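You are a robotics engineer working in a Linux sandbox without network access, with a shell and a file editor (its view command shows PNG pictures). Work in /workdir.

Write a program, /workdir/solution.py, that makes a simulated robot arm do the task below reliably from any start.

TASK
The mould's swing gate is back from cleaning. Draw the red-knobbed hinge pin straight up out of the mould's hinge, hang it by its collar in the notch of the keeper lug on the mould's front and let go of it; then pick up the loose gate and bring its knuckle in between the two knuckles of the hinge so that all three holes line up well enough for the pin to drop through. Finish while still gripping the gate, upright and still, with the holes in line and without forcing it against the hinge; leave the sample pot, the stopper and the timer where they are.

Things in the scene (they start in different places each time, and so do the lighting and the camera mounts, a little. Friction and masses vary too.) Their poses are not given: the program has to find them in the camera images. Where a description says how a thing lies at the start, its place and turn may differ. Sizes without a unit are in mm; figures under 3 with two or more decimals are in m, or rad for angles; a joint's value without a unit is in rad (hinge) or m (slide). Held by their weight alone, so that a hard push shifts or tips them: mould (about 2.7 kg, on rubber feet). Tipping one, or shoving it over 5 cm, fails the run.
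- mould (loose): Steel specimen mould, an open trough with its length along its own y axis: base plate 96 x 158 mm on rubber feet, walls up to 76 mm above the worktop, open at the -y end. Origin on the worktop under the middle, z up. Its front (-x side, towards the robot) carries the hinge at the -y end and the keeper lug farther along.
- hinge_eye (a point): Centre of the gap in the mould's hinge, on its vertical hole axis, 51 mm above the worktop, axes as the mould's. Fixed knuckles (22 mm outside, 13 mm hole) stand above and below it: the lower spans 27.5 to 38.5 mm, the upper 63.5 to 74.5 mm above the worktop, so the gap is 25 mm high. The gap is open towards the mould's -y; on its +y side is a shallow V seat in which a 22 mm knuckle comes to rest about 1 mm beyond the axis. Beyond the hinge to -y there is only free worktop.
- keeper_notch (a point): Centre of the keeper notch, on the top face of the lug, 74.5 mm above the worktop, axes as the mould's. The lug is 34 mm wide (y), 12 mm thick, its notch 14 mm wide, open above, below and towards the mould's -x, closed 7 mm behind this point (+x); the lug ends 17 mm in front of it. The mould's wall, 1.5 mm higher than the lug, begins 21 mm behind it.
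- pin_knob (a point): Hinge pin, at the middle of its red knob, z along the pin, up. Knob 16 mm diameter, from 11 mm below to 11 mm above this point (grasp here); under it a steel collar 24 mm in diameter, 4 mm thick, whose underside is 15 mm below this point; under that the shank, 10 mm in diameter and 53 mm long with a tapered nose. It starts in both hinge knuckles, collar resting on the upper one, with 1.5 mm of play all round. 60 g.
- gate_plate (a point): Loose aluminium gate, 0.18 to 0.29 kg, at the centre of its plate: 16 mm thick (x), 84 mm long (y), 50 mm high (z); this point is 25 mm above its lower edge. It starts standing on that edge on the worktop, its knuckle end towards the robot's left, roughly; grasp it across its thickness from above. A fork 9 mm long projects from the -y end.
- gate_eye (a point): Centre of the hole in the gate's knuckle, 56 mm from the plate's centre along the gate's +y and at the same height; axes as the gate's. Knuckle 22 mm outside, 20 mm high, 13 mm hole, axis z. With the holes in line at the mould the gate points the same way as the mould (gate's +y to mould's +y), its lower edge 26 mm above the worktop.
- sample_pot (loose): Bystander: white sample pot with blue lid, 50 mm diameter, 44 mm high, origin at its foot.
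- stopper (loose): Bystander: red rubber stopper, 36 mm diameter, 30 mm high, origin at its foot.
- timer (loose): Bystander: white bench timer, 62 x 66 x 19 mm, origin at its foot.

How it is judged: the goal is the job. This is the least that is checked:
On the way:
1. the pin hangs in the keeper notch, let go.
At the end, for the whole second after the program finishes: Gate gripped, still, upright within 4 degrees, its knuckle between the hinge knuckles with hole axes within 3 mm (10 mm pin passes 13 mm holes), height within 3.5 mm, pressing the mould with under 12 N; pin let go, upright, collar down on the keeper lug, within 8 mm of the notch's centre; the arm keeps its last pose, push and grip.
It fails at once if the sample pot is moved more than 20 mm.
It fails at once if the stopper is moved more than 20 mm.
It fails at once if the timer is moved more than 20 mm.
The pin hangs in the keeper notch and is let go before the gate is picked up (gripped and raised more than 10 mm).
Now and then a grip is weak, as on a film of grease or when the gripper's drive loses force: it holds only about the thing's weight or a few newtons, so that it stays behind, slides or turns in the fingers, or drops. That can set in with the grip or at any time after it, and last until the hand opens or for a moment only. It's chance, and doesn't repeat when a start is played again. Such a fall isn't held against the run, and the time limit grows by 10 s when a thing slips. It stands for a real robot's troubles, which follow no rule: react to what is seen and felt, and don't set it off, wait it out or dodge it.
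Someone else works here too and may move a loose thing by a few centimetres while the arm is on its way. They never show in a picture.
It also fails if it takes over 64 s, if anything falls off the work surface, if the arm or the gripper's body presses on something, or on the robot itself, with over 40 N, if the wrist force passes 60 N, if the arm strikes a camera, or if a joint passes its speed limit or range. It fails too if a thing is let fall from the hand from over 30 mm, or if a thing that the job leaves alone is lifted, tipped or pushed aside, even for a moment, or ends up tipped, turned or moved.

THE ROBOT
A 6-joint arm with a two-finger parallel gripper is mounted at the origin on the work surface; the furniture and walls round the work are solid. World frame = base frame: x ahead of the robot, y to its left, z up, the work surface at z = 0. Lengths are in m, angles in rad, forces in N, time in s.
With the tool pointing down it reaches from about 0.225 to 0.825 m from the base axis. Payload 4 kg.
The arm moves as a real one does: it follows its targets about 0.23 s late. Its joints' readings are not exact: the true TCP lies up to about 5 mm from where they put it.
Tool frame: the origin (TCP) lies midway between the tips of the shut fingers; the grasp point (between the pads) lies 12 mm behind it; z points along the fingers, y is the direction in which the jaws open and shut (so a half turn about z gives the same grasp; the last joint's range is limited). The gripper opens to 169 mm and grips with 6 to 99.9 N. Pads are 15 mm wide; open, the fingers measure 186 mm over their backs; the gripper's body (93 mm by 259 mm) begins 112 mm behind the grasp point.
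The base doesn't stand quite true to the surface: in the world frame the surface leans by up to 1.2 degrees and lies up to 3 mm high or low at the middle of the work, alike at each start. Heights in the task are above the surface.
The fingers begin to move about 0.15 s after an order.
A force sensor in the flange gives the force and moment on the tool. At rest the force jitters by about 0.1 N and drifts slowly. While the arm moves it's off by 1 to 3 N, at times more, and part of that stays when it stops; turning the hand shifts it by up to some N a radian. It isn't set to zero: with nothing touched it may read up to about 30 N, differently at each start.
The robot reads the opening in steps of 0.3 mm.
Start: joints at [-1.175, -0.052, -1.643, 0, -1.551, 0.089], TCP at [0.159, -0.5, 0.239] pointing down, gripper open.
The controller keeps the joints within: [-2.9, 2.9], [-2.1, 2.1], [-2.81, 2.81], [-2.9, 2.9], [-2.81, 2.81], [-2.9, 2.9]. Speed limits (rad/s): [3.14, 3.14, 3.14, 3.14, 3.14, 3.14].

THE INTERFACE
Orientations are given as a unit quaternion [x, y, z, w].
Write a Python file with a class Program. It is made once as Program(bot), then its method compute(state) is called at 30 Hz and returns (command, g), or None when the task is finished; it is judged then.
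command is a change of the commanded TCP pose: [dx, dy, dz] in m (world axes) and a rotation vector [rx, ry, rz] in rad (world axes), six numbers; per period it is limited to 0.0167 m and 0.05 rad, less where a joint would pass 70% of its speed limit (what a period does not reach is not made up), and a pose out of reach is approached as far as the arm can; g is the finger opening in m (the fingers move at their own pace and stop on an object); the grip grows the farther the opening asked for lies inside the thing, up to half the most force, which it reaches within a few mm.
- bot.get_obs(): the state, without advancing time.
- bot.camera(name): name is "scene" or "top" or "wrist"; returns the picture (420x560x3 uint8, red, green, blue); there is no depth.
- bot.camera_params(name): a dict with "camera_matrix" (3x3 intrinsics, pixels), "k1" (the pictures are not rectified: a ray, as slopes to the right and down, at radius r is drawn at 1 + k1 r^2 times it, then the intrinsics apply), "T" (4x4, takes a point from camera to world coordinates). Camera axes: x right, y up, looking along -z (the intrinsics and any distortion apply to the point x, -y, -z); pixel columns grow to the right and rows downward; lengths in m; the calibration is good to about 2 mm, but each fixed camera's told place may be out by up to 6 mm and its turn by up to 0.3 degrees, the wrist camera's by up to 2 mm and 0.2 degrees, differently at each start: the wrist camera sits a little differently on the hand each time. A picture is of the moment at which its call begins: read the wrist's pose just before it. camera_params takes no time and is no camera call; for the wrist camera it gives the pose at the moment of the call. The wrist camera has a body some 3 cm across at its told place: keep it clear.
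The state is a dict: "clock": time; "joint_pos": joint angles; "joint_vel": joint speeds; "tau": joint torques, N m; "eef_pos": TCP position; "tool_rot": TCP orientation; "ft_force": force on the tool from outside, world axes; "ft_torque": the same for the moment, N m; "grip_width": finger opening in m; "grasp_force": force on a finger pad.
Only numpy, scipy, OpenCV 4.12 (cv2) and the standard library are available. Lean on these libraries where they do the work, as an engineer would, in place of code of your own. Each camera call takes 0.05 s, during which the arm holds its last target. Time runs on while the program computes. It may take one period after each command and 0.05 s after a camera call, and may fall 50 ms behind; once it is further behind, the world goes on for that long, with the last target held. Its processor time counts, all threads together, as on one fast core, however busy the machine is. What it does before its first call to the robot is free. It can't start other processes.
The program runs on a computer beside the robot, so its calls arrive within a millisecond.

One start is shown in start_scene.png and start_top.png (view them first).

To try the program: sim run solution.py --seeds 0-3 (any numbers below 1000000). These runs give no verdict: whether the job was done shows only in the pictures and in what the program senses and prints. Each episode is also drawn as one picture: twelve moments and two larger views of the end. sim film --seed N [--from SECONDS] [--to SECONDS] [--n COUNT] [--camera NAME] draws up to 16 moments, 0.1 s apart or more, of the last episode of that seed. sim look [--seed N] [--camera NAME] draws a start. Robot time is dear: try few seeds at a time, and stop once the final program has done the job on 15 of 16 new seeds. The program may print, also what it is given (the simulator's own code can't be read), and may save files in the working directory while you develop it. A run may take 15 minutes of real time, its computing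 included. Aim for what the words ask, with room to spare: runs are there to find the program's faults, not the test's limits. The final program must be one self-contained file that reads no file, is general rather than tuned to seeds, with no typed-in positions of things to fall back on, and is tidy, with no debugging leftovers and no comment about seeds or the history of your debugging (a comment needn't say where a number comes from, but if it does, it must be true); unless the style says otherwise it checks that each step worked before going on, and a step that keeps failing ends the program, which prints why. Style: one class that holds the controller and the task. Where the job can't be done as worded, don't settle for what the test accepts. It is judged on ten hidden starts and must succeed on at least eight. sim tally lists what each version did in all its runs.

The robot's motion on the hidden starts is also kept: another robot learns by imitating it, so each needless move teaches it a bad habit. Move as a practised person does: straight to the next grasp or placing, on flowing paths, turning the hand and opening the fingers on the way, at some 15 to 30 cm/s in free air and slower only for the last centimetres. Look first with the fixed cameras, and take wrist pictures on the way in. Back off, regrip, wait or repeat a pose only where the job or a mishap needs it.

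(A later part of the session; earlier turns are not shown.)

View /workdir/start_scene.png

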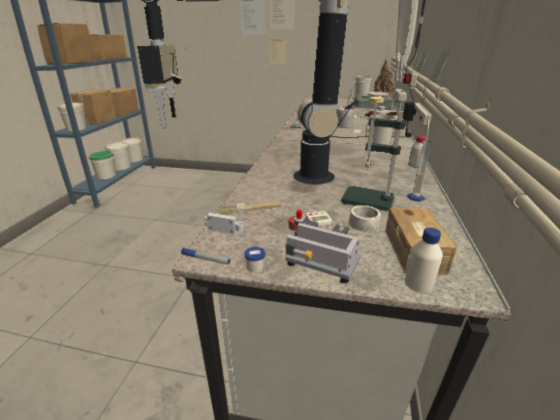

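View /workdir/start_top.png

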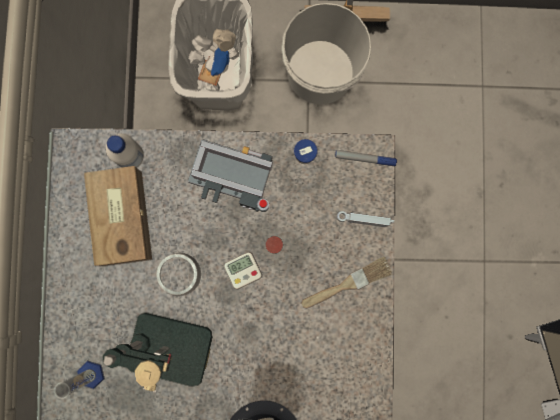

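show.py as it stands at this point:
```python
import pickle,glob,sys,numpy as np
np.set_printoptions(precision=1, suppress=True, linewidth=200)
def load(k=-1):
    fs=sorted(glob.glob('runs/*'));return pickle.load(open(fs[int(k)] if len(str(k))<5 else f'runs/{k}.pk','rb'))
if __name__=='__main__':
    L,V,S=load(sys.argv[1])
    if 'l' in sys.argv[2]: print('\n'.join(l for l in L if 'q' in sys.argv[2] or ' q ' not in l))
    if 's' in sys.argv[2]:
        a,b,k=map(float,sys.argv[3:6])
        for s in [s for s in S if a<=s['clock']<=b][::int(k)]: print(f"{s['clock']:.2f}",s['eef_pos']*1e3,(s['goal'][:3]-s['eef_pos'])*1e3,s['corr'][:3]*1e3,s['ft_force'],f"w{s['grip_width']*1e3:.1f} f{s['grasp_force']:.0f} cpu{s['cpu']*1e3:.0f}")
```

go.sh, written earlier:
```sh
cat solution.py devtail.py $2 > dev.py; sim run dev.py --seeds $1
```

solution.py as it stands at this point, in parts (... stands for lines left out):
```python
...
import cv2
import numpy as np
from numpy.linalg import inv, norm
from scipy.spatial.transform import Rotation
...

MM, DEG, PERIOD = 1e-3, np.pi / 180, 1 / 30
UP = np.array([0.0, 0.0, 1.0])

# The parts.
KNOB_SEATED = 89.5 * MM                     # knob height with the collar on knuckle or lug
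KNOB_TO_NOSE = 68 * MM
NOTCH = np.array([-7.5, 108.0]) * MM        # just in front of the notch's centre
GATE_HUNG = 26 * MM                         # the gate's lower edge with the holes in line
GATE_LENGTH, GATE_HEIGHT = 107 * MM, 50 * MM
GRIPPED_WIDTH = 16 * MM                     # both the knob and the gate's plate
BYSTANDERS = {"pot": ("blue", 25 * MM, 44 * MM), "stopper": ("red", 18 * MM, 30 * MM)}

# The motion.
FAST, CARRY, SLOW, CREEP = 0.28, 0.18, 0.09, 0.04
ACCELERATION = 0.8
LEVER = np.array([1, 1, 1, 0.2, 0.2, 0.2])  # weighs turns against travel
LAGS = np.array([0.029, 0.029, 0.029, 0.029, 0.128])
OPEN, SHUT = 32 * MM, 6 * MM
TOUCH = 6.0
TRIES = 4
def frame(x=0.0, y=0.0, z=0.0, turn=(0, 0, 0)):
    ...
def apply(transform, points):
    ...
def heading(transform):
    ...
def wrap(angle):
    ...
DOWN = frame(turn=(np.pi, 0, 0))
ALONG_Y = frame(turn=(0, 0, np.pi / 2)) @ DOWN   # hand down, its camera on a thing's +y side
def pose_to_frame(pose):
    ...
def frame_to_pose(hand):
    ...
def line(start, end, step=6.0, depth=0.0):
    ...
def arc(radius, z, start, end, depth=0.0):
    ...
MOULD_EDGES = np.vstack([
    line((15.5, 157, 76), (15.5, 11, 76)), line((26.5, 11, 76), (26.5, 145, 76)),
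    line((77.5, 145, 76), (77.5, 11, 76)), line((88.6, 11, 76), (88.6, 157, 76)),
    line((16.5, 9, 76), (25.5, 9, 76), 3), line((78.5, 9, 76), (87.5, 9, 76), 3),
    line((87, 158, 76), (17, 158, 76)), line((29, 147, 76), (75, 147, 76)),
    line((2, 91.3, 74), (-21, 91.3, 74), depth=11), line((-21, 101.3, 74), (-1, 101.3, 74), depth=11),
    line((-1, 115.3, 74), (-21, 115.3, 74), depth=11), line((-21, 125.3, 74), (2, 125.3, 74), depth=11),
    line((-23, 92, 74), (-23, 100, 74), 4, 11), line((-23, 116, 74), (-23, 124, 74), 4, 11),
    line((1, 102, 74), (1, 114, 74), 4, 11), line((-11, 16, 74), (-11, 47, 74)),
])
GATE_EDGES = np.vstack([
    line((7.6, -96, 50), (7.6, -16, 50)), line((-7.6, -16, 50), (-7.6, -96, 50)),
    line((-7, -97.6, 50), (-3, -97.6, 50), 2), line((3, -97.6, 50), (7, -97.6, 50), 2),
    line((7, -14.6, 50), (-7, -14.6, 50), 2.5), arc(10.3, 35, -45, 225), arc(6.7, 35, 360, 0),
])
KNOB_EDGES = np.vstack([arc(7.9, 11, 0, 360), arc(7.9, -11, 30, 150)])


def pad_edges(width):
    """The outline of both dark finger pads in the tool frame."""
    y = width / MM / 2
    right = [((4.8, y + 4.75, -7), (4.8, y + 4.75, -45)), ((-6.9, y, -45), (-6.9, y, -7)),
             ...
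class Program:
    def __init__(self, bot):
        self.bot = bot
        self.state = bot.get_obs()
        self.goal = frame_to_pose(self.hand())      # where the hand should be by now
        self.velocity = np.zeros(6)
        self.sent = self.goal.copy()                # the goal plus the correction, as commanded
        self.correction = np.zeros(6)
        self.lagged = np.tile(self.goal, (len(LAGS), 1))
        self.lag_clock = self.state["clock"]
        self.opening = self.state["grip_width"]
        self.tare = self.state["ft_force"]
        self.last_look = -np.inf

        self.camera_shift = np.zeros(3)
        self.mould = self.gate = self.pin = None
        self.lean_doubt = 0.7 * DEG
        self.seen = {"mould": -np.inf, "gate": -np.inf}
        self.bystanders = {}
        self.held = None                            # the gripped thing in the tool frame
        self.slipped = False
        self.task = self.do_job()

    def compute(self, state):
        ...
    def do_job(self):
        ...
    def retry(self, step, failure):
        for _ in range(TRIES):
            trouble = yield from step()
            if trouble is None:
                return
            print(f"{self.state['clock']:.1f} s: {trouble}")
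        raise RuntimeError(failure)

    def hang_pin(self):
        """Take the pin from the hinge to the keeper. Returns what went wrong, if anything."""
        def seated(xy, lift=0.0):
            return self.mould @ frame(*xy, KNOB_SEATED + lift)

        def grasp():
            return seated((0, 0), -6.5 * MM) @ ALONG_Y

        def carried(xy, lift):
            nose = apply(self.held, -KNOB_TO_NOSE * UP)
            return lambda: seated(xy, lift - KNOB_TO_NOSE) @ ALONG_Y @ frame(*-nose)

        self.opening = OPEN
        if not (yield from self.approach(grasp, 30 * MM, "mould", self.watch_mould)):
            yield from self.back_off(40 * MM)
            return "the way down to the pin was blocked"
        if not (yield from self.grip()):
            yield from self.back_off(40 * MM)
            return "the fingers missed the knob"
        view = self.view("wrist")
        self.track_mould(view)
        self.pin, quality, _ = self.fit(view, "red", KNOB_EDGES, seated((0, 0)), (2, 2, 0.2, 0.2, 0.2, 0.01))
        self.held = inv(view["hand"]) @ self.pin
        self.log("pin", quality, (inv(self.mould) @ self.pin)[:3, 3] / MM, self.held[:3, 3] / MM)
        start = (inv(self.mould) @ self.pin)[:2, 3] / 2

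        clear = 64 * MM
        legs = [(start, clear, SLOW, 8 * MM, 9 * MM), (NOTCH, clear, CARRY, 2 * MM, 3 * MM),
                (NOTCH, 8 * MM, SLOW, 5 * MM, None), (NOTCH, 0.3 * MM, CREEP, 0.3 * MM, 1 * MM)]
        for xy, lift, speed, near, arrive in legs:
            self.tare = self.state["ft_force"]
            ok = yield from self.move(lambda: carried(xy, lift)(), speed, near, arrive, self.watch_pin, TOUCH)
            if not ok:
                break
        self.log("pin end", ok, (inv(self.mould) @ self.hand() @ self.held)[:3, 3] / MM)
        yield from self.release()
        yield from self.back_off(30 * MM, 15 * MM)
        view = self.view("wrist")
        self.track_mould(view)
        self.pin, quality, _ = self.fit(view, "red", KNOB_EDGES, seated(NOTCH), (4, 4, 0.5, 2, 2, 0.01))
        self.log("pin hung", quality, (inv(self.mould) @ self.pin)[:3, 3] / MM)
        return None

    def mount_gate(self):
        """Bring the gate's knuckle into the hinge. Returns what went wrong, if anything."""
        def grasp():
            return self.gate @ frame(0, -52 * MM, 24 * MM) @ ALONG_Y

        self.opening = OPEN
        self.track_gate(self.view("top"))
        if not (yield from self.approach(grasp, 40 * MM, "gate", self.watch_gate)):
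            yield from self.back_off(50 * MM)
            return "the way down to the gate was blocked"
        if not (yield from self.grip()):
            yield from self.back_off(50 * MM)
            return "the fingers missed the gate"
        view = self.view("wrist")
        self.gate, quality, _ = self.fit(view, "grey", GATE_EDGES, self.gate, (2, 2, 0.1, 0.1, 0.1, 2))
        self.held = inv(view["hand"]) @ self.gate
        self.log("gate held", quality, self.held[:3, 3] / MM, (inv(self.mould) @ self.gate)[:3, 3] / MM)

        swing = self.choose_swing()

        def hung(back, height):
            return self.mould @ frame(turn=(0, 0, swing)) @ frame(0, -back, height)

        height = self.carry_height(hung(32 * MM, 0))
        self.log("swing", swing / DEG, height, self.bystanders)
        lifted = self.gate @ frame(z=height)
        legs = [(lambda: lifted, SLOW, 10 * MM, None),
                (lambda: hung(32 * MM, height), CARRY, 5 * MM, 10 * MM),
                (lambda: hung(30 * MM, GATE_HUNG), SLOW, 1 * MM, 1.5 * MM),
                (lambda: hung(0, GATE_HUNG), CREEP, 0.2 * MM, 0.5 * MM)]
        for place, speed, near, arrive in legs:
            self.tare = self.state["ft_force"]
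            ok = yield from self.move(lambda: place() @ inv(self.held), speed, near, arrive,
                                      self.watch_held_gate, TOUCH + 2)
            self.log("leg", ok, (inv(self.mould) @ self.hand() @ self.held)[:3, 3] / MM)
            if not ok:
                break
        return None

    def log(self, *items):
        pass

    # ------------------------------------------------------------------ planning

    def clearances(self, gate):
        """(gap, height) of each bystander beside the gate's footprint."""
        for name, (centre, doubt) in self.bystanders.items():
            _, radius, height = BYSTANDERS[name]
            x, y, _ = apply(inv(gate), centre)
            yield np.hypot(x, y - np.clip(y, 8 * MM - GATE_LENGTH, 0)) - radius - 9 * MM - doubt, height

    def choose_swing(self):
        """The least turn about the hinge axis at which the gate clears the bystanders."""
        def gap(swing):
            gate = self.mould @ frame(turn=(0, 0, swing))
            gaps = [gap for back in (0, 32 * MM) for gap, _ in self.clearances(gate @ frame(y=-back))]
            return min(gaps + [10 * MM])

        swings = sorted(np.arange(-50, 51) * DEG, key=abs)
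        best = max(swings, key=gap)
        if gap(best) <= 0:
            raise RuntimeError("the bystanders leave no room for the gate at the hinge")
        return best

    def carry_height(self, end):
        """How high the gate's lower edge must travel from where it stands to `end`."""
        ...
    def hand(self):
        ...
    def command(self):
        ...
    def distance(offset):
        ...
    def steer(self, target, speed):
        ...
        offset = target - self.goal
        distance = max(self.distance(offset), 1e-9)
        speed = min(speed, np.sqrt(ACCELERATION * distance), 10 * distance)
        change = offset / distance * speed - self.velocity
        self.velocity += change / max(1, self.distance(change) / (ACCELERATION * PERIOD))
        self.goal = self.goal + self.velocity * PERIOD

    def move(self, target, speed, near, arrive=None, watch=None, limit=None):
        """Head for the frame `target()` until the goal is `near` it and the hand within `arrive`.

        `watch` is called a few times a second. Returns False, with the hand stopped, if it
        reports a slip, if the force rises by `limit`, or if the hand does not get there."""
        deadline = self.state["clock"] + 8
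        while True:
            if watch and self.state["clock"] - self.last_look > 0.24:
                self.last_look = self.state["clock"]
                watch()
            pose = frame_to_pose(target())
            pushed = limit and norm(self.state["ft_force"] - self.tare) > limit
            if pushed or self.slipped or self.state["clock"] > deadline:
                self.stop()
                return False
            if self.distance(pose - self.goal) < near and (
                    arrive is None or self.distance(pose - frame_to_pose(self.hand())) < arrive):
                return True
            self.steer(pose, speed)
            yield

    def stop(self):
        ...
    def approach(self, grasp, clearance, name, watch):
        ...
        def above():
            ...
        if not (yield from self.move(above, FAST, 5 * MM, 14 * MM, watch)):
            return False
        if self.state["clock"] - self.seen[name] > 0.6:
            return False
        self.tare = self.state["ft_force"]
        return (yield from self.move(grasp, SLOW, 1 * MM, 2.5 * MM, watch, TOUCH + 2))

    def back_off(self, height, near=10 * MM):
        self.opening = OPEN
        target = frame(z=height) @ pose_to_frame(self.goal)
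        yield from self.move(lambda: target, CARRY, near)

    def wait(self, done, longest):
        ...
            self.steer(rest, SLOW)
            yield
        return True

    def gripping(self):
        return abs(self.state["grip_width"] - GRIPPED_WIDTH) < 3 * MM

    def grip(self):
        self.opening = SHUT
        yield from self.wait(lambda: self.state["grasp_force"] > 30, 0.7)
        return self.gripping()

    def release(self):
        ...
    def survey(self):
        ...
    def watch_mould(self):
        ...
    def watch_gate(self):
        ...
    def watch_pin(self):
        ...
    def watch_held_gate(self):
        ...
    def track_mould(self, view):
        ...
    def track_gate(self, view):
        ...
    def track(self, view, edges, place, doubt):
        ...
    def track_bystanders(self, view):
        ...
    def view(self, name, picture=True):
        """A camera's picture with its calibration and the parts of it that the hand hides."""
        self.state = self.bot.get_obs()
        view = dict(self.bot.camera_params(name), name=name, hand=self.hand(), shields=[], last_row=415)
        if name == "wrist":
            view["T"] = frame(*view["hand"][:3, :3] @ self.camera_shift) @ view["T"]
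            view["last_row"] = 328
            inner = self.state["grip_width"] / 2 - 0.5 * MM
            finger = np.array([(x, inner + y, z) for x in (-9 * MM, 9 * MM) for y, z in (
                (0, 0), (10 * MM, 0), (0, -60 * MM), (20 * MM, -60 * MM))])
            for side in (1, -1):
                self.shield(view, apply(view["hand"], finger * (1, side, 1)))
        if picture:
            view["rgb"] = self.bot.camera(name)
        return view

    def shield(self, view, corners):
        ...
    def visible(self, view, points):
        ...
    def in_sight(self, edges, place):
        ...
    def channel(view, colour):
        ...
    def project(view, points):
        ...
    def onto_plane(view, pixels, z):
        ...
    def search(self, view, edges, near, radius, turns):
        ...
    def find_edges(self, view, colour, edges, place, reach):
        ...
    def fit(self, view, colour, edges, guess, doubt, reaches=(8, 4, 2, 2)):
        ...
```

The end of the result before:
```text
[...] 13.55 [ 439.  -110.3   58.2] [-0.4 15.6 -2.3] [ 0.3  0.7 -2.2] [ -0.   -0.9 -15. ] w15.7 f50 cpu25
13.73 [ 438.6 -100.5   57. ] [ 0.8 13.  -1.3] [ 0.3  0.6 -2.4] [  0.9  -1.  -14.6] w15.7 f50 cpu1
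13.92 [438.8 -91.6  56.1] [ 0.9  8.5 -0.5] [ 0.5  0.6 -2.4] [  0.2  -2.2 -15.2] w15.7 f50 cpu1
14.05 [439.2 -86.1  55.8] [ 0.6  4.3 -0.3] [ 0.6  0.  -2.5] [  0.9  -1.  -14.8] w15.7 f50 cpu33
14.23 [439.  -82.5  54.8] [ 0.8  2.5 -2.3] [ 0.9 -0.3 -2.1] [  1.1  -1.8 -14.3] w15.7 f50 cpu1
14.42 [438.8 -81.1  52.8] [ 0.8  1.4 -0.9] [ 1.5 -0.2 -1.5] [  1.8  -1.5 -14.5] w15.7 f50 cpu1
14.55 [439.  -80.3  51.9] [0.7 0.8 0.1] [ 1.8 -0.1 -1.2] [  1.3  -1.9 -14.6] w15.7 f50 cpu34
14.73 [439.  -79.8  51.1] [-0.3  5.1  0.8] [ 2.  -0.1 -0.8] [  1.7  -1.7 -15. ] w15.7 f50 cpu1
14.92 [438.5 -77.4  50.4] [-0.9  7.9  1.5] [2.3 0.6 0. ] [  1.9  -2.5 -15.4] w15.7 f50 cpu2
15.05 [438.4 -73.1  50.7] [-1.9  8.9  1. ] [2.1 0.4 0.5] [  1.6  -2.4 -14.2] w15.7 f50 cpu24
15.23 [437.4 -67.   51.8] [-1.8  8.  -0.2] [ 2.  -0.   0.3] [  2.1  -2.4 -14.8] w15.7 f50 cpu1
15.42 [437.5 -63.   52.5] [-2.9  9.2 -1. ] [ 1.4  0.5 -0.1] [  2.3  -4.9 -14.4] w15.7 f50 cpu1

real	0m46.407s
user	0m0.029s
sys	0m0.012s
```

```bash
cd /workdir; cat > mont.py <<'E'
import sys,cv2,numpy as np,solution as S
from show import load
L,V,St=load(sys.argv[1]);ts=[float(x) for x in sys.argv[2].split(',')]
x0,x1,y0,y1,f=map(float,sys.argv[3].split(',')) if len(sys.argv)>3 else (0,560,0,380,1)
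name=sys.argv[4] if len(sys.argv)>4 else 'wrist'
W=[v for v in V if v['name']==name];o=[]
for t in ts:
    v=min(W,key=lambda v:abs(v['state']['clock']-t))
    im=cv2.resize(v['rgb'][int(y0):int(y1),int(x0):int(x1),::-1],None,fx=f,fy=f,interpolation=cv2.INTER_CUBIC);im=(255*(im/255.)**.8).astype('u1')
    cv2.putText(im,f"{v['state']['clock']:.2f}",(5,15),0,.5,(0,255,255));o.append(im)
n=max(1,min(len(o),int(1900//o[0].shape[1])))
while len(o)%n:o.append(o[0]*0)
cv2.imwrite('m.png',np.vstack([np.hstack(o[i:i+n]) for i in range(0,len(o),n)]))
E
python3 mont.py -1 4.13,4.48,4.75,5.0,12.28,14.55,15.05,15.6 220,400,60,380,2.6
```

View /workdir/m.png

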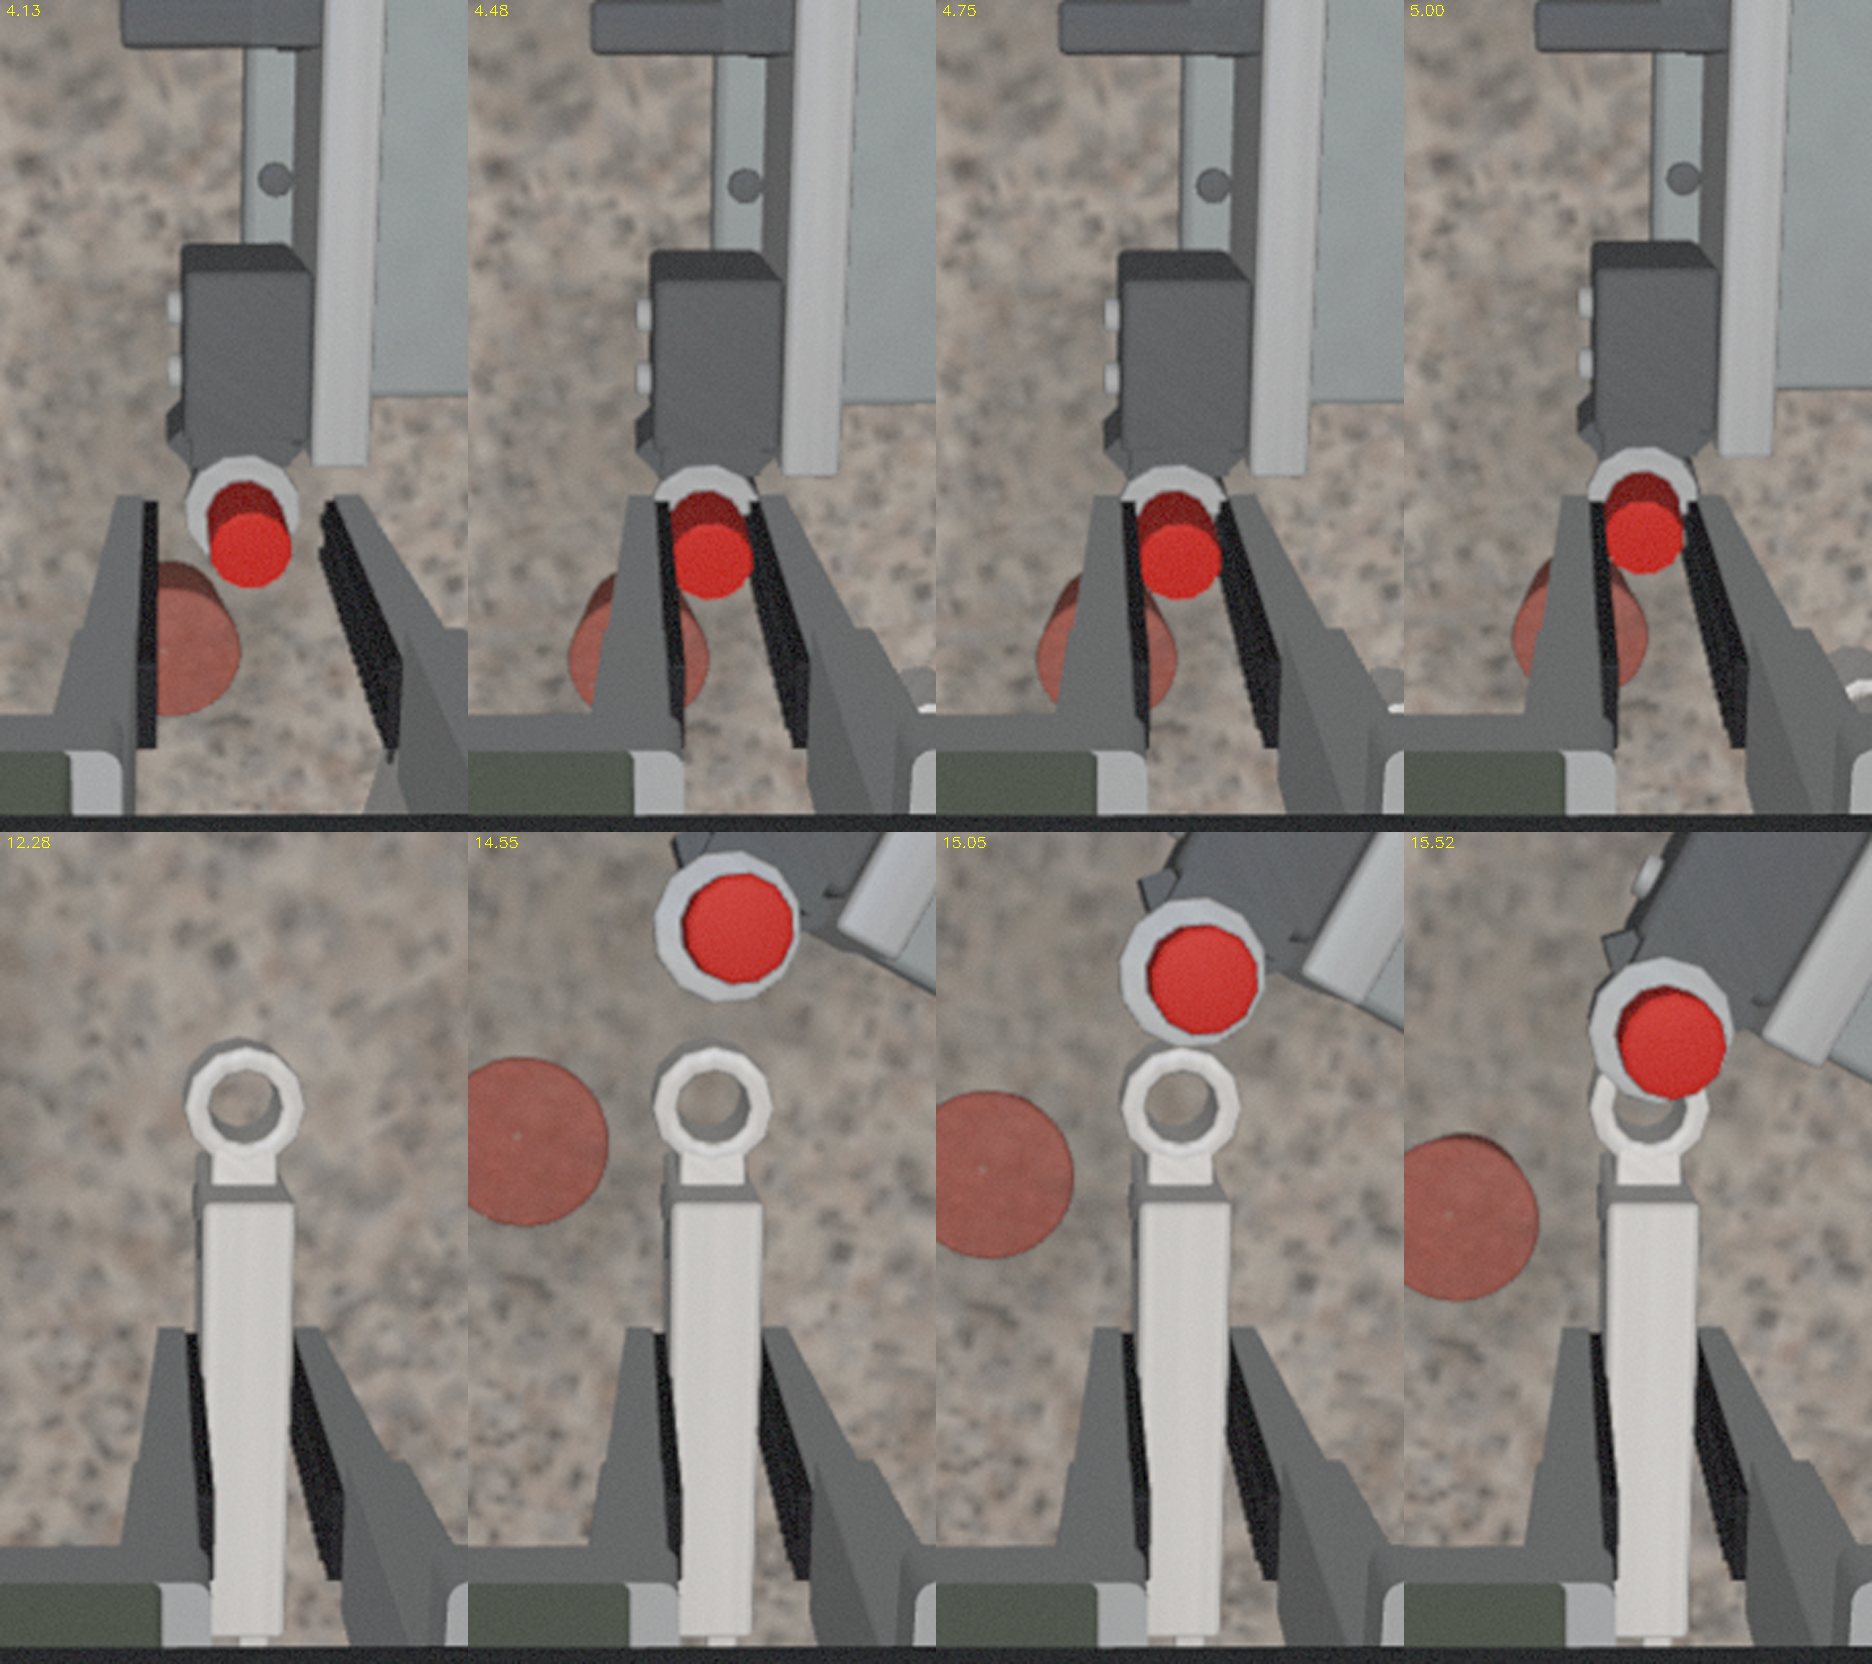

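```bash
cd /workdir; cat > knob.py <<'E'
from show import *
import solution as S,cv2
np.set_printoptions(precision=2)
L,V,St=load(-1);p=S.Program.__new__(S.Program);o=[]
for v in [v for v in V if v['name']=='wrist' and 3.3<v['state']['clock']<4.8][:6]:
    pin,q,_=p.fit(v,'red',S.KNOB_EDGES,v['mould']@S.frame(z=.0895),(2,2,.2,.2,.2,.01))
    print(q,(np.linalg.inv(v['mould'])@pin)[:3,3]*1e3)
    pts,f,n,w=p.find_edges(v,'red',S.KNOB_EDGES,pin,3);u=p.project(v,S.apply(pin,pts));print(((f-u)*n).sum(1))
    c=u.mean(0).astype(int)-30
    im=cv2.resize(v['rgb'][c[1]:c[1]+60,c[0]:c[0]+60,::-1],None,fx=10,fy=10,interpolation=cv2.INTER_NEAREST)
    for a,b in zip(u,f):
        cv2.circle(im,tuple(((a-c+.5)*10).astype(int)),3,(0,255,0),-1);cv2.circle(im,tuple(((b-c+.5)*10).astype(int)),2,(255,255,0),-1)
    o.append(im)
cv2.imwrite('m.png',np.vstack([np.hstack(o[:3]),np.hstack(o[3:6])]))
E
python3 knob.py
```

View /workdir/m.png

```text
0.3333333333333333 [ 1.47 -0.18 89.49]
[ 0.97  0.33 -0.25  0.21 -0.05  0.04  0.18  0.03  0.    0.19  0.93  1.    1.    1.38  1.23  1.57  1.43  1.33  1.41  0.97  1.47  2.11  2.    2.5   1.98  2.13  1.67]
0.37037037037037035 [ 1.59 -0.28 89.49]
[ 1.02  0.44 -0.1   0.18 -0.    0.03  0.   -0.04  0.06  0.19  0.54  0.9   1.03  1.53  1.34  1.8   1.48  1.49  1.4   1.02  1.63  2.09  2.    2.09  2.11  2.04  1.85]
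0.37037037037037035 [ 1.65 -0.38 89.49]
[ 1.02  0.38 -0.08  0.33 -0.12  0.06  0.01 -0.19  0.13  0.34  0.46  1.01  1.2   1.6   1.61  2.    1.82  1.58  1.77  1.16  1.78  2.31  2.34  2.17  2.09  2.09  1.91]
0.37037037037037035 [ 1.64 -0.43 89.49]
[ 1.04  0.47 -0.08  0.41 -0.24  0.2   0.01 -0.07  0.08  0.24  0.45  1.03  1.07  1.56  1.6   1.62  1.72  1.61  1.65  1.18  1.82  2.48  2.31  2.21  2.28  2.28  1.99]
0.35294117647058826 [-0.29 -0.4  89.5 ]
[-0.07  0.01 -0.11  0.05  0.05  0.02  1.96  1.83  1.94  1.61  1.5   1.26  1.98  1.98  2.13  2.27  2.55]
0.3125 [-0.32 -0.48 89.5 ]
[-0.17 -0.06 -0.12  0.06  0.06  0.11  1.97  1.78  1.96  1.65  1.51  1.29  1.98  1.87  2.11  2.29  2.53]
```

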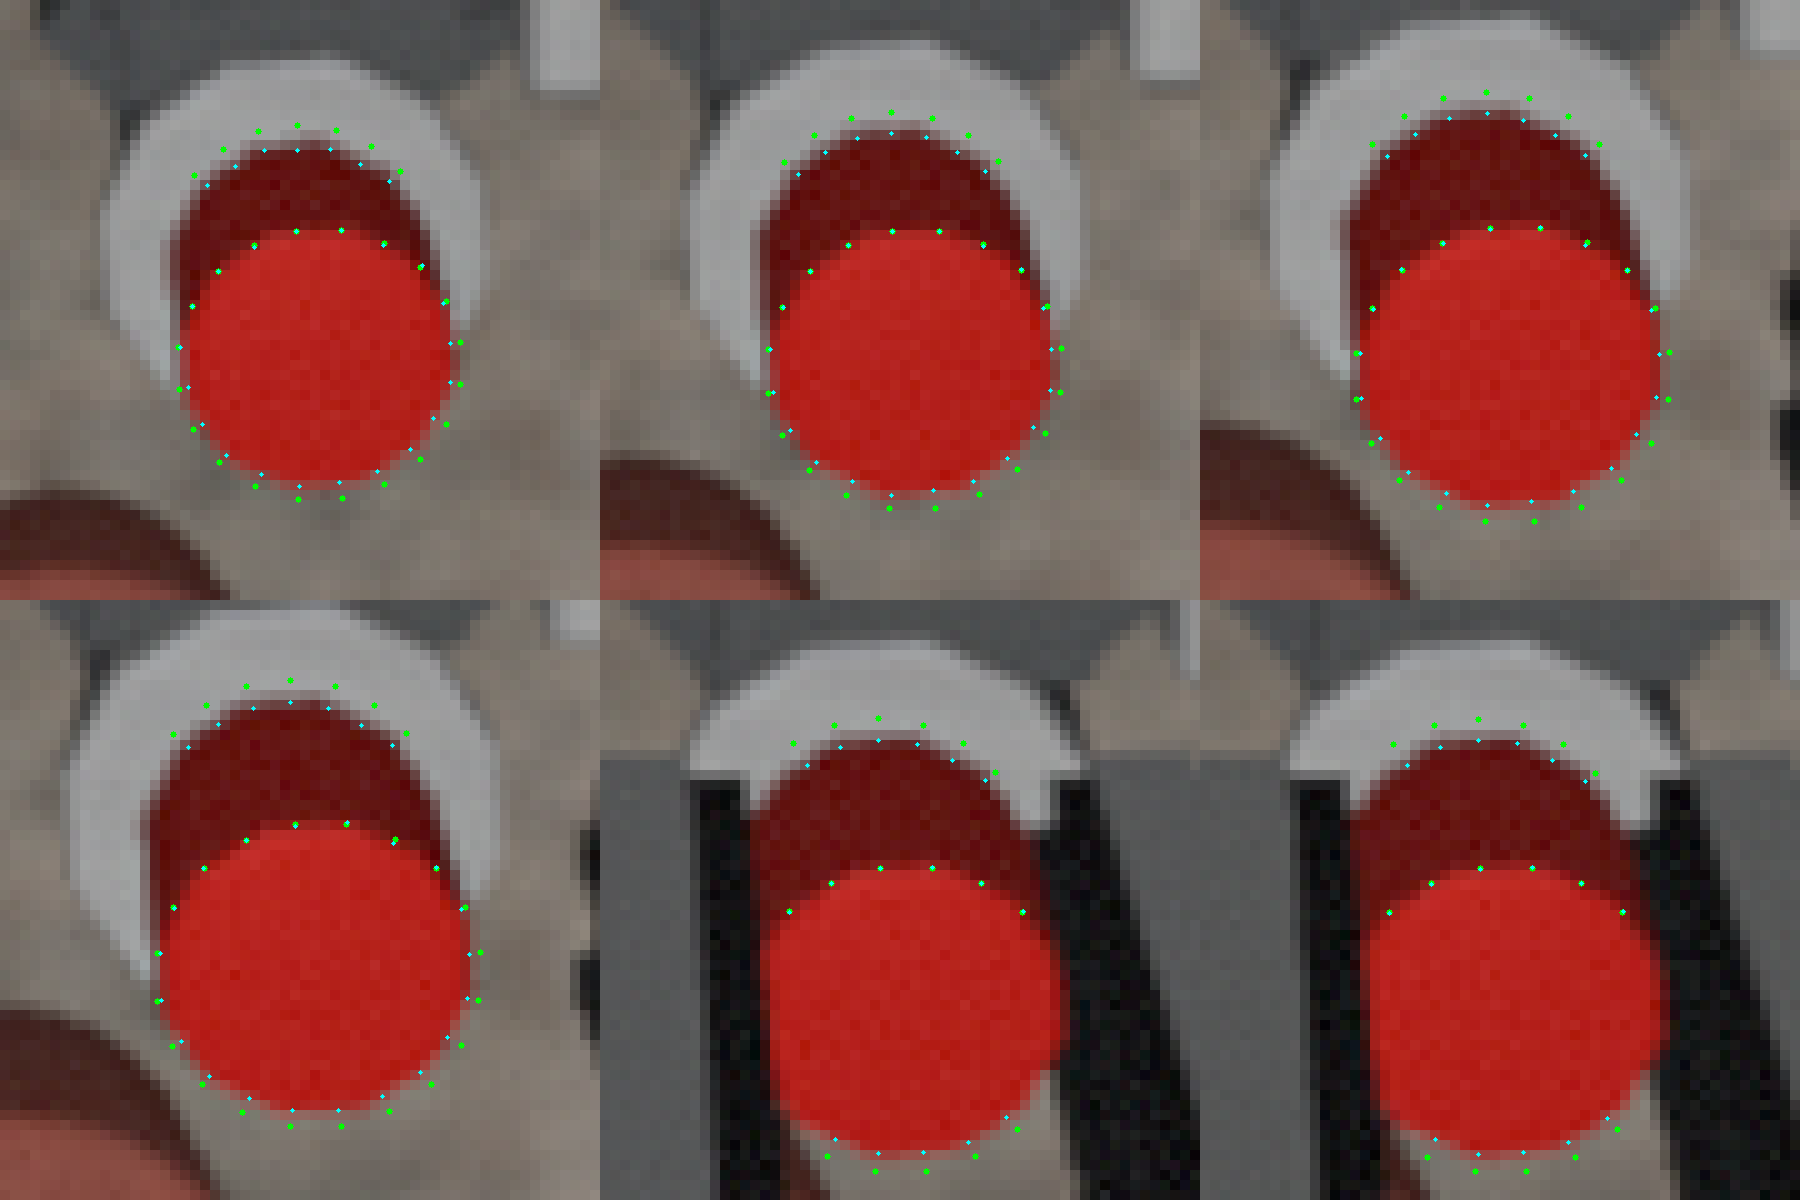

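```bash
cd /workdir; python3 - <<'E'
s=open('solution.py').read()
a=s.index('    def hang_pin(self):');b=s.index('    def log(self')
s=s[:a]+'''    def hang_pin(self):
        """One try at taking the pin to the keeper. Returns what went wrong, if anything."""
        self.opening = OPEN
        trouble = yield from self.draw_pin()
        if trouble is None:
            trouble = yield from self.lower_pin()
        yield from self.release(30 * MM)
        view = self.view("wrist")
        self.track_mould(view)
        if self.pin_seated(view, NOTCH):
            return None
        if not self.pin_seated(view, HINGE):
            raise RuntimeError("the pin has fallen")
        return trouble or "the pin is not in the keeper"

    def draw_pin(self):
        def grasp():
            return self.mould @ frame(*HINGE, KNOB_SEATED - 6.5 * MM) @ ALONG_Y

        if not (yield from self.approach(grasp, 30 * MM, "mould", self.watch_mould)):
            return "the way down to the pin was blocked"
        if not (yield from self.grip()):
            return "no firm grip on the knob"
        view = self.view("wrist")
        self.track_mould(view)
        if not self.pin_seated(view, HINGE):
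            return "the knob is not between the fingers"
        self.held = inv(view["hand"]) @ self.pin
        self.grasped = self.held.copy()
        touched = self.guard(TOUCH)
        if (yield from self.move(self.pin_at(HINGE, PIN_CLEAR), SLOW * 1.3, 7 * MM, 16 * MM, self.watch_pin,
                                 lambda: touched() or not self.grip_firm())):
            return None
        if self.gripping():
            yield from self.move(self.pin_at(HINGE, 0), SLOW, 1 * MM, 2 * MM, abort=self.guard(TOUCH))
        return "the pin slipped or stuck in the hinge"

    def lower_pin(self):
        for _ in range(TRIES):
            touched = self.guard(TOUCH + 2)
            if not (yield from self.move(self.pin_at(NOTCH, PIN_CLEAR), CARRY, 1.5 * MM, 4 * MM, self.watch_pin,
                                         lambda: touched() or not self.gripping())):
                return "the pin was lost on the way"
            touched = self.guard(TOUCH)
            yield from self.move(self.pin_at(NOTCH, 0), SLOW, 0.5 * MM, 1.5 * MM, self.watch_pin,
                                 lambda: touched() or not self.gripping())
            height = (inv(self.mould) @ self.hand() @ self.held)[2, 3] - KNOB_SEATED
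            self.log("pin end", (inv(self.mould) @ self.hand() @ self.held)[:3, 3] / MM)
            if height < 10 * MM or not self.gripping():
                return None
        raise RuntimeError("the pin does not go into the notch")

    def pin_at(self, spot, lift):
        """The hand's frame that has the held pin's nose over `spot`, `lift` above its seat."""
        return lambda: (self.mould @ frame(*spot, KNOB_SEATED + lift) @ ALONG_Y @ frame(*-self.held[:3, 3]))

    def pin_seated(self, view, spot):
        pin, quality, _ = self.fit(view, "red", KNOB_EDGES, self.mould @ frame(*spot, KNOB_SEATED),
                                   (3, 3, 0.3, 0.3, 0.3, 0.01))
        self.log("pin seated", quality, (inv(self.mould) @ pin)[:3, 3] / MM, (inv(view["hand"]) @ pin)[:3, 3] / MM)
        if quality > 0.7:
            self.pin = pin
        return quality > 0.7

    def mount_gate(self):
        """One try at bringing the gate into the hinge. Returns what went wrong, if anything."""
        def grasp():
            return self.gate @ frame(0, -52 * MM, 24 * MM) @ ALONG_Y

        self.opening = OPEN
        self.track_gate(self.view("top"))
        if not (yield from self.approach(grasp, 40 * MM, "gate", self.watch_gate)):
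            yield from self.release(50 * MM)
            return "the way down to the gate was blocked"
        if not (yield from self.grip()):
            yield from self.release(50 * MM)
            return "no firm grip on the gate"
        view = self.view("wrist")
        self.gate, quality, _ = self.fit(view, "grey", GATE_EDGES, self.gate, (2, 2, 0.1, 0.1, 0.1, 2))
        self.held = inv(view["hand"]) @ self.gate
        self.log("gate held", quality, self.held[:3, 3] / MM, (inv(self.mould) @ self.gate)[:3, 3] / MM)

        swing = self.choose_swing()

        def hung(back, height):
            return self.mould @ frame(turn=(0, 0, swing)) @ frame(0, -back, height)

        height = self.carry_height(hung(32 * MM, 0))
        self.log("swing", swing / DEG, height)
        lifted = self.gate @ frame(z=height)
        legs = [(lambda: lifted, SLOW, 10 * MM, None),
                (lambda: hung(32 * MM, height), CARRY, 5 * MM, 10 * MM),
                (lambda: hung(30 * MM, GATE_HUNG), SLOW, 1 * MM, 1.5 * MM),
                (lambda: hung(0, GATE_HUNG), CREEP, 0.2 * MM, 0.5 * MM)]
        for place, speed, near, arrive in legs:
            touched = self.guard(TOUCH + 4)
            ok = yield from self.move(lambda: place() @ inv(self.held), speed, near, arrive,
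                                      self.watch_held_gate, lambda: touched() or not self.gripping())
            self.log("leg", ok, (inv(self.mould) @ self.hand() @ self.held)[:3, 3] / MM)
            if not ok:
                break
        return None

'''+s[b:]
s=s.replace('''NOTCH = np''','''PIN_CLEAR = 64 * MM                         # lift that takes the nose well over the mould
HINGE = np.zeros(2)
NOTCH = np''')
s=s.replace('arc(7.9, 11, 0, 360), arc(7.9, -11, 30, 150)','arc(7.5, 11, 0, 360), arc(7.3, -11, 30, 150)')
s=s.replace('watch=None, limit=None','watch=None, abort=None').replace('''            pushed = limit and norm(self.state["ft_force"] - self.tare) > limit
            if pushed or self.slipped or self''','''            if (abort and abort()) or self''')
s=s.replace('''        self.tare = self.state["ft_force"]
        return (yield from self.move(grasp, SLOW, 1 * MM, 2.5 * MM, watch, TOUCH + 2))''','''        return (yield from self.move(grasp, SLOW, 1 * MM, 3 * MM, watch, self.guard(TOUCH + 2)))

    def guard(self, limit):
        """A test for the wrist force having changed by `limit` from what it is now."""
        tare = self.state["ft_force"]
        return lambda: norm(self.state["ft_force"] - tare) > limit''')
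a=s.index('    def back_off(');b=s.index('    def wait(');s=s[:a]+s[b:]
a=s.index('    def grip(self)');b=s.index('    # ---',a)
s=s[:a]+'''    def grip_firm(self):
        return self.gripping() and self.state["grasp_force"] > 15

    def grip(self):
        self.opening = SHUT
        yield from self.wait(lambda: self.state["grasp_force"] > 30, 0.7)
        return self.grip_firm()

    def release(self, rise):
        """Open the fingers and start to draw them up and away."""
        self.opening, self.held = OPEN, None
        yield from self.wait(lambda: self.state["grip_width"] > GRIPPED_WIDTH + 4 * MM, 0.7)
        above = frame(z=rise) @ pose_to_frame(self.goal)
        yield from self.move(lambda: above, CARRY, 10 * MM)

'''+s[b:]
s=s.replace('''        self.tare = self.state["ft_force"]\n''','').replace('        self.slipped = False\n','')
s=s.replace('''            view["last_row"] = 328
''','''            view["last_row"] = 371
''').replace('''(0, -60 * MM), (20 * MM, -60 * MM))])
            for side in (1, -1):
                self.shield(view, apply(view["hand"], finger * (1, side, 1)))''','''(0, -60 * MM), (20 * MM, -60 * MM))])
            carrier = np.array([(x, inner + y, -80 * MM) for x in (-30 * MM, 12 * MM) for y in (2 * MM, 80 * MM)])
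            for side in (1, -1):
                for part in (finger, carrier):
                    self.shield(view, apply(view["hand"], part * (1, side, 1)))''')
open('solution.py','w').write(s)
E
bash go.sh 0-3
```

```text
seed 0: ran (22.15 s, 0.38 s of it while the program computed)
  peaks (forces smoothed over 0.04 s; joint_speed as a share of its limit): {'wrist_N': 4.04, 'joint_speed': 0.24}
  printed:
    0.00 mould 0.99 [423.58   4.01  -0.  ] -16.89
    0.00 gate 0.99 [461.93 -86.6    0.  ] -30.70
    0.43 camera 1.00 [ 0.8  -0.67  0.15]
    4.38 pin seated 0.65 [-0.23  0.02 89.48] [-0.31 -0.37 -6.04]
    4.87 pin seated 0.24 [ -9.07 106.37  89.5 ] [106.73  -7.48  -5.64]
    4.87 pin seated 0.76 [ 0.05 -0.01 89.49] [ 0.34  1.55 -5.63]
    4.9 s: the knob is not between the fingers
    6.20 pin seated 0.65 [-0.15  0.   89.48] [-0.01 -0.38 -6.29]
    6.68 pin seated 0.24 [ -9.04 106.49  89.5 ] [106.85  -8.24  -5.68]
    6.68 pin seated 0.76 [ 0.03  0.1  89.48] [ 0.45  0.79 -5.57]
    6.7 s: the knob is not between the fingers
    7.93 pin seated 0.65 [-0.21  0.24 89.47] [ 0.21 -0.44 -6.21]
    8.42 pin seated 0.20 [ -9.12 106.56  89.5 ] [107.4   -7.79  -5.77]
    8.42 pin seated 0.76 [ 0.39  0.51 89.49] [ 1.36  1.83 -5.55]
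    8.4 s: the knob is not between the fingers
    9.67 pin seated 0.71 [-0.24  0.51 89.48] [ 0.35 -0.41 -6.23]
    13.43 pin end [ -7.69 108.61  90.66]
    13.92 pin seated 0.76 [ -6.96 107.96  89.52] [ 0.64  0.24 -5.5 ]
    17.08 gate held 1.00 [52.26 -0.47 24.73] [ 61.46 -75.5   -0.77]
    17.08 swing 28.00 0.03
    17.53 leg True [ 57.7  -75.92   3.59]
    18.93 leg True [ 17.22 -29.43  30.23]
    19.43 leg True [ 13.94 -27.7   25.62]
    20.75 leg True [ 0.18 -0.39 25.99]
    Done: the pin hangs in the keeper and the gate's hole is in line.
    ID 1799213925230350120
seed 1: ran (7.04 s, 0.47 s of it while the program computed)
  peaks (forces smoothed over 0.04 s; joint_speed as a share of its limit): {'wrist_N': 2.08, 'joint_speed': 0.27}
  printed:
    0.00 mould 0.94 [507.13  28.67  -0.  ] 15.42
    0.00 gate 1.00 [491.73 -61.74  -0.  ] 13.65
    0.53 camera 1.00 [ 0.41  1.02 -0.08]
    5.59 pin seated 0.00 [ -7.76 108.58  89.5 ] [108.5   -6.24  -5.55]
    5.59 pin seated 0.24 [-1.63 -0.7  89.5 ] [-0.78 -0.   -5.71]
    Giving up: the pin has fallen
    ID 1799213925124585432
seed 2: ran (11.89 s, 0.41 s of it while the program computed)
  peaks (forces smoothed over 0.04 s; joint_speed as a share of its limit): {'wrist_N': 2.85, 'joint_speed': 0.23}; upsets: ['gate was moved 19 mm at 2.5 s']
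  printed:
    0.00 mould 0.97 [456.84  29.94   0.  ] -14.12
    0.00 gate 1.00 [450.9  -23.04  -0.  ] -7.90
    0.46 camera 1.00 [ 1.2  -0.69 -0.59]
    4.51 pin seated 0.65 [-0.15 -0.12 89.48] [-0.74 -0.47 -5.9 ]
    4.99 pin seated 0.24 [ -9.12 106.55  89.5 ] [106.43  -8.26  -6.08]
    4.99 pin seated 0.76 [ 0.15 -0.07 89.49] [-0.2   0.92 -5.94]
    5.0 s: the knob is not between the fingers
    6.33 pin seated 0.65 [-0.47 -0.17 89.48] [-0.22 -0.49 -6.82]
    6.81 pin seated 0.24 [ -8.77 106.4   89.5 ] [106.78  -8.23  -6.49]
    6.81 pin seated 0.76 [-0.18 -0.08 89.49] [ 0.29  0.35 -6.32]
    6.8 s: the knob is not between the fingers
    8.14 pin seated 0.65 [-0.48 -0.16 89.48] [-0.06 -0.56 -6.74]
    8.62 pin seated 0.24 [ -8.77 106.46  89.5 ] [106.75  -8.16  -6.34]
    8.62 pin seated 0.76 [-0.18 -0.03 89.49] [ 0.27  0.46 -6.19]
    8.6 s: the knob is not between the fingers
    9.96 pin seated 0.65 [-0.41  0.02 89.48] [-0.02 -0.48 -6.68]
    10.44 pin seated 0.20 [ -8.6  106.43  89.5 ] [107.08  -8.04  -6.31]
    10.44 pin seated 0.76 [-0.16  0.06 89.49] [ 0.72  0.51 -6.19]
    10.4 s: the knob is not between the fingers
    Giving up: the pin could not be hung in the keeper
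    ID 1799213925205278781
seed 3: ran (11.76 s, 0.36 s of it while the program computed)
  peaks (forces smoothed over 0.04 s; joint_speed as a share of its limit): {'wrist_N': 2.45, 'joint_speed': 0.23}; upsets: ['gate was moved 25 mm at 1.6 s']
  printed:
    0.00 mould 0.94 [519.11  31.76  -0.  ] 2.87
    0.00 gate 0.99 [ 468.79 -158.18   -0.  ] -6.80
    0.41 camera 1.00 [-0.36 -0.27  0.45]
    4.62 pin seated 0.65 [-0.36  0.02 89.47] [-0.57 -0.53 -5.85]
    5.11 pin seated 0.24 [ -7.87 106.46  89.5 ] [106.14  -6.17  -5.95]
    5.11 pin seated 0.76 [-0.1   0.16 89.47] [-0.16  1.54 -5.9 ]
    5.1 s: the knob is not between the fingers
    6.36 pin seated 0.65 [-0.22  0.07 89.47] [ 0.16 -0.54 -6.25]
    6.84 pin seated 0.20 [ -8.31 106.4   89.5 ] [105.99  -7.21  -6.03]
    6.84 pin seated 0.76 [ 0.09  0.49 89.47] [ 0.08  1.16 -6.06]
    6.8 s: the knob is not between the fingers
    8.09 pin seated 0.65 [-0.27  0.48 89.47] [ 1.05 -0.55 -6.07]
    8.57 pin seated 0.24 [ -8.7  106.47  89.5 ] [106.6   -6.95  -5.89]
    8.57 pin seated 0.76 [ 0.19  0.63 89.47] [ 0.76  1.96 -5.8 ]
    8.6 s: the knob is not between the fingers
    9.82 pin seated 0.65 [-0.21  0.55 89.47] [ 0.5  -0.44 -6.46]
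    10.31 pin seated 0.24 [ -8.8  106.44  89.51] [107.09  -7.79  -6.12]
    10.31 pin seated 0.76 [ 0.15  0.34 89.47] [ 0.99  1.23 -5.99]
    10.3 s: the knob is not between the fingers
    Giving up: the pin could not be hung in the keeper
    ID 1799213925124678291
seed 0 drawn, picture: /workdir/pics/film_28_0.png
seed 1 drawn, picture: /workdir/pics/film_28_1.png
seed 2 drawn, picture: /workdir/pics/film_28_2.png
seed 3 drawn, picture: /workdir/pics/film_28_3.png
4 run
```

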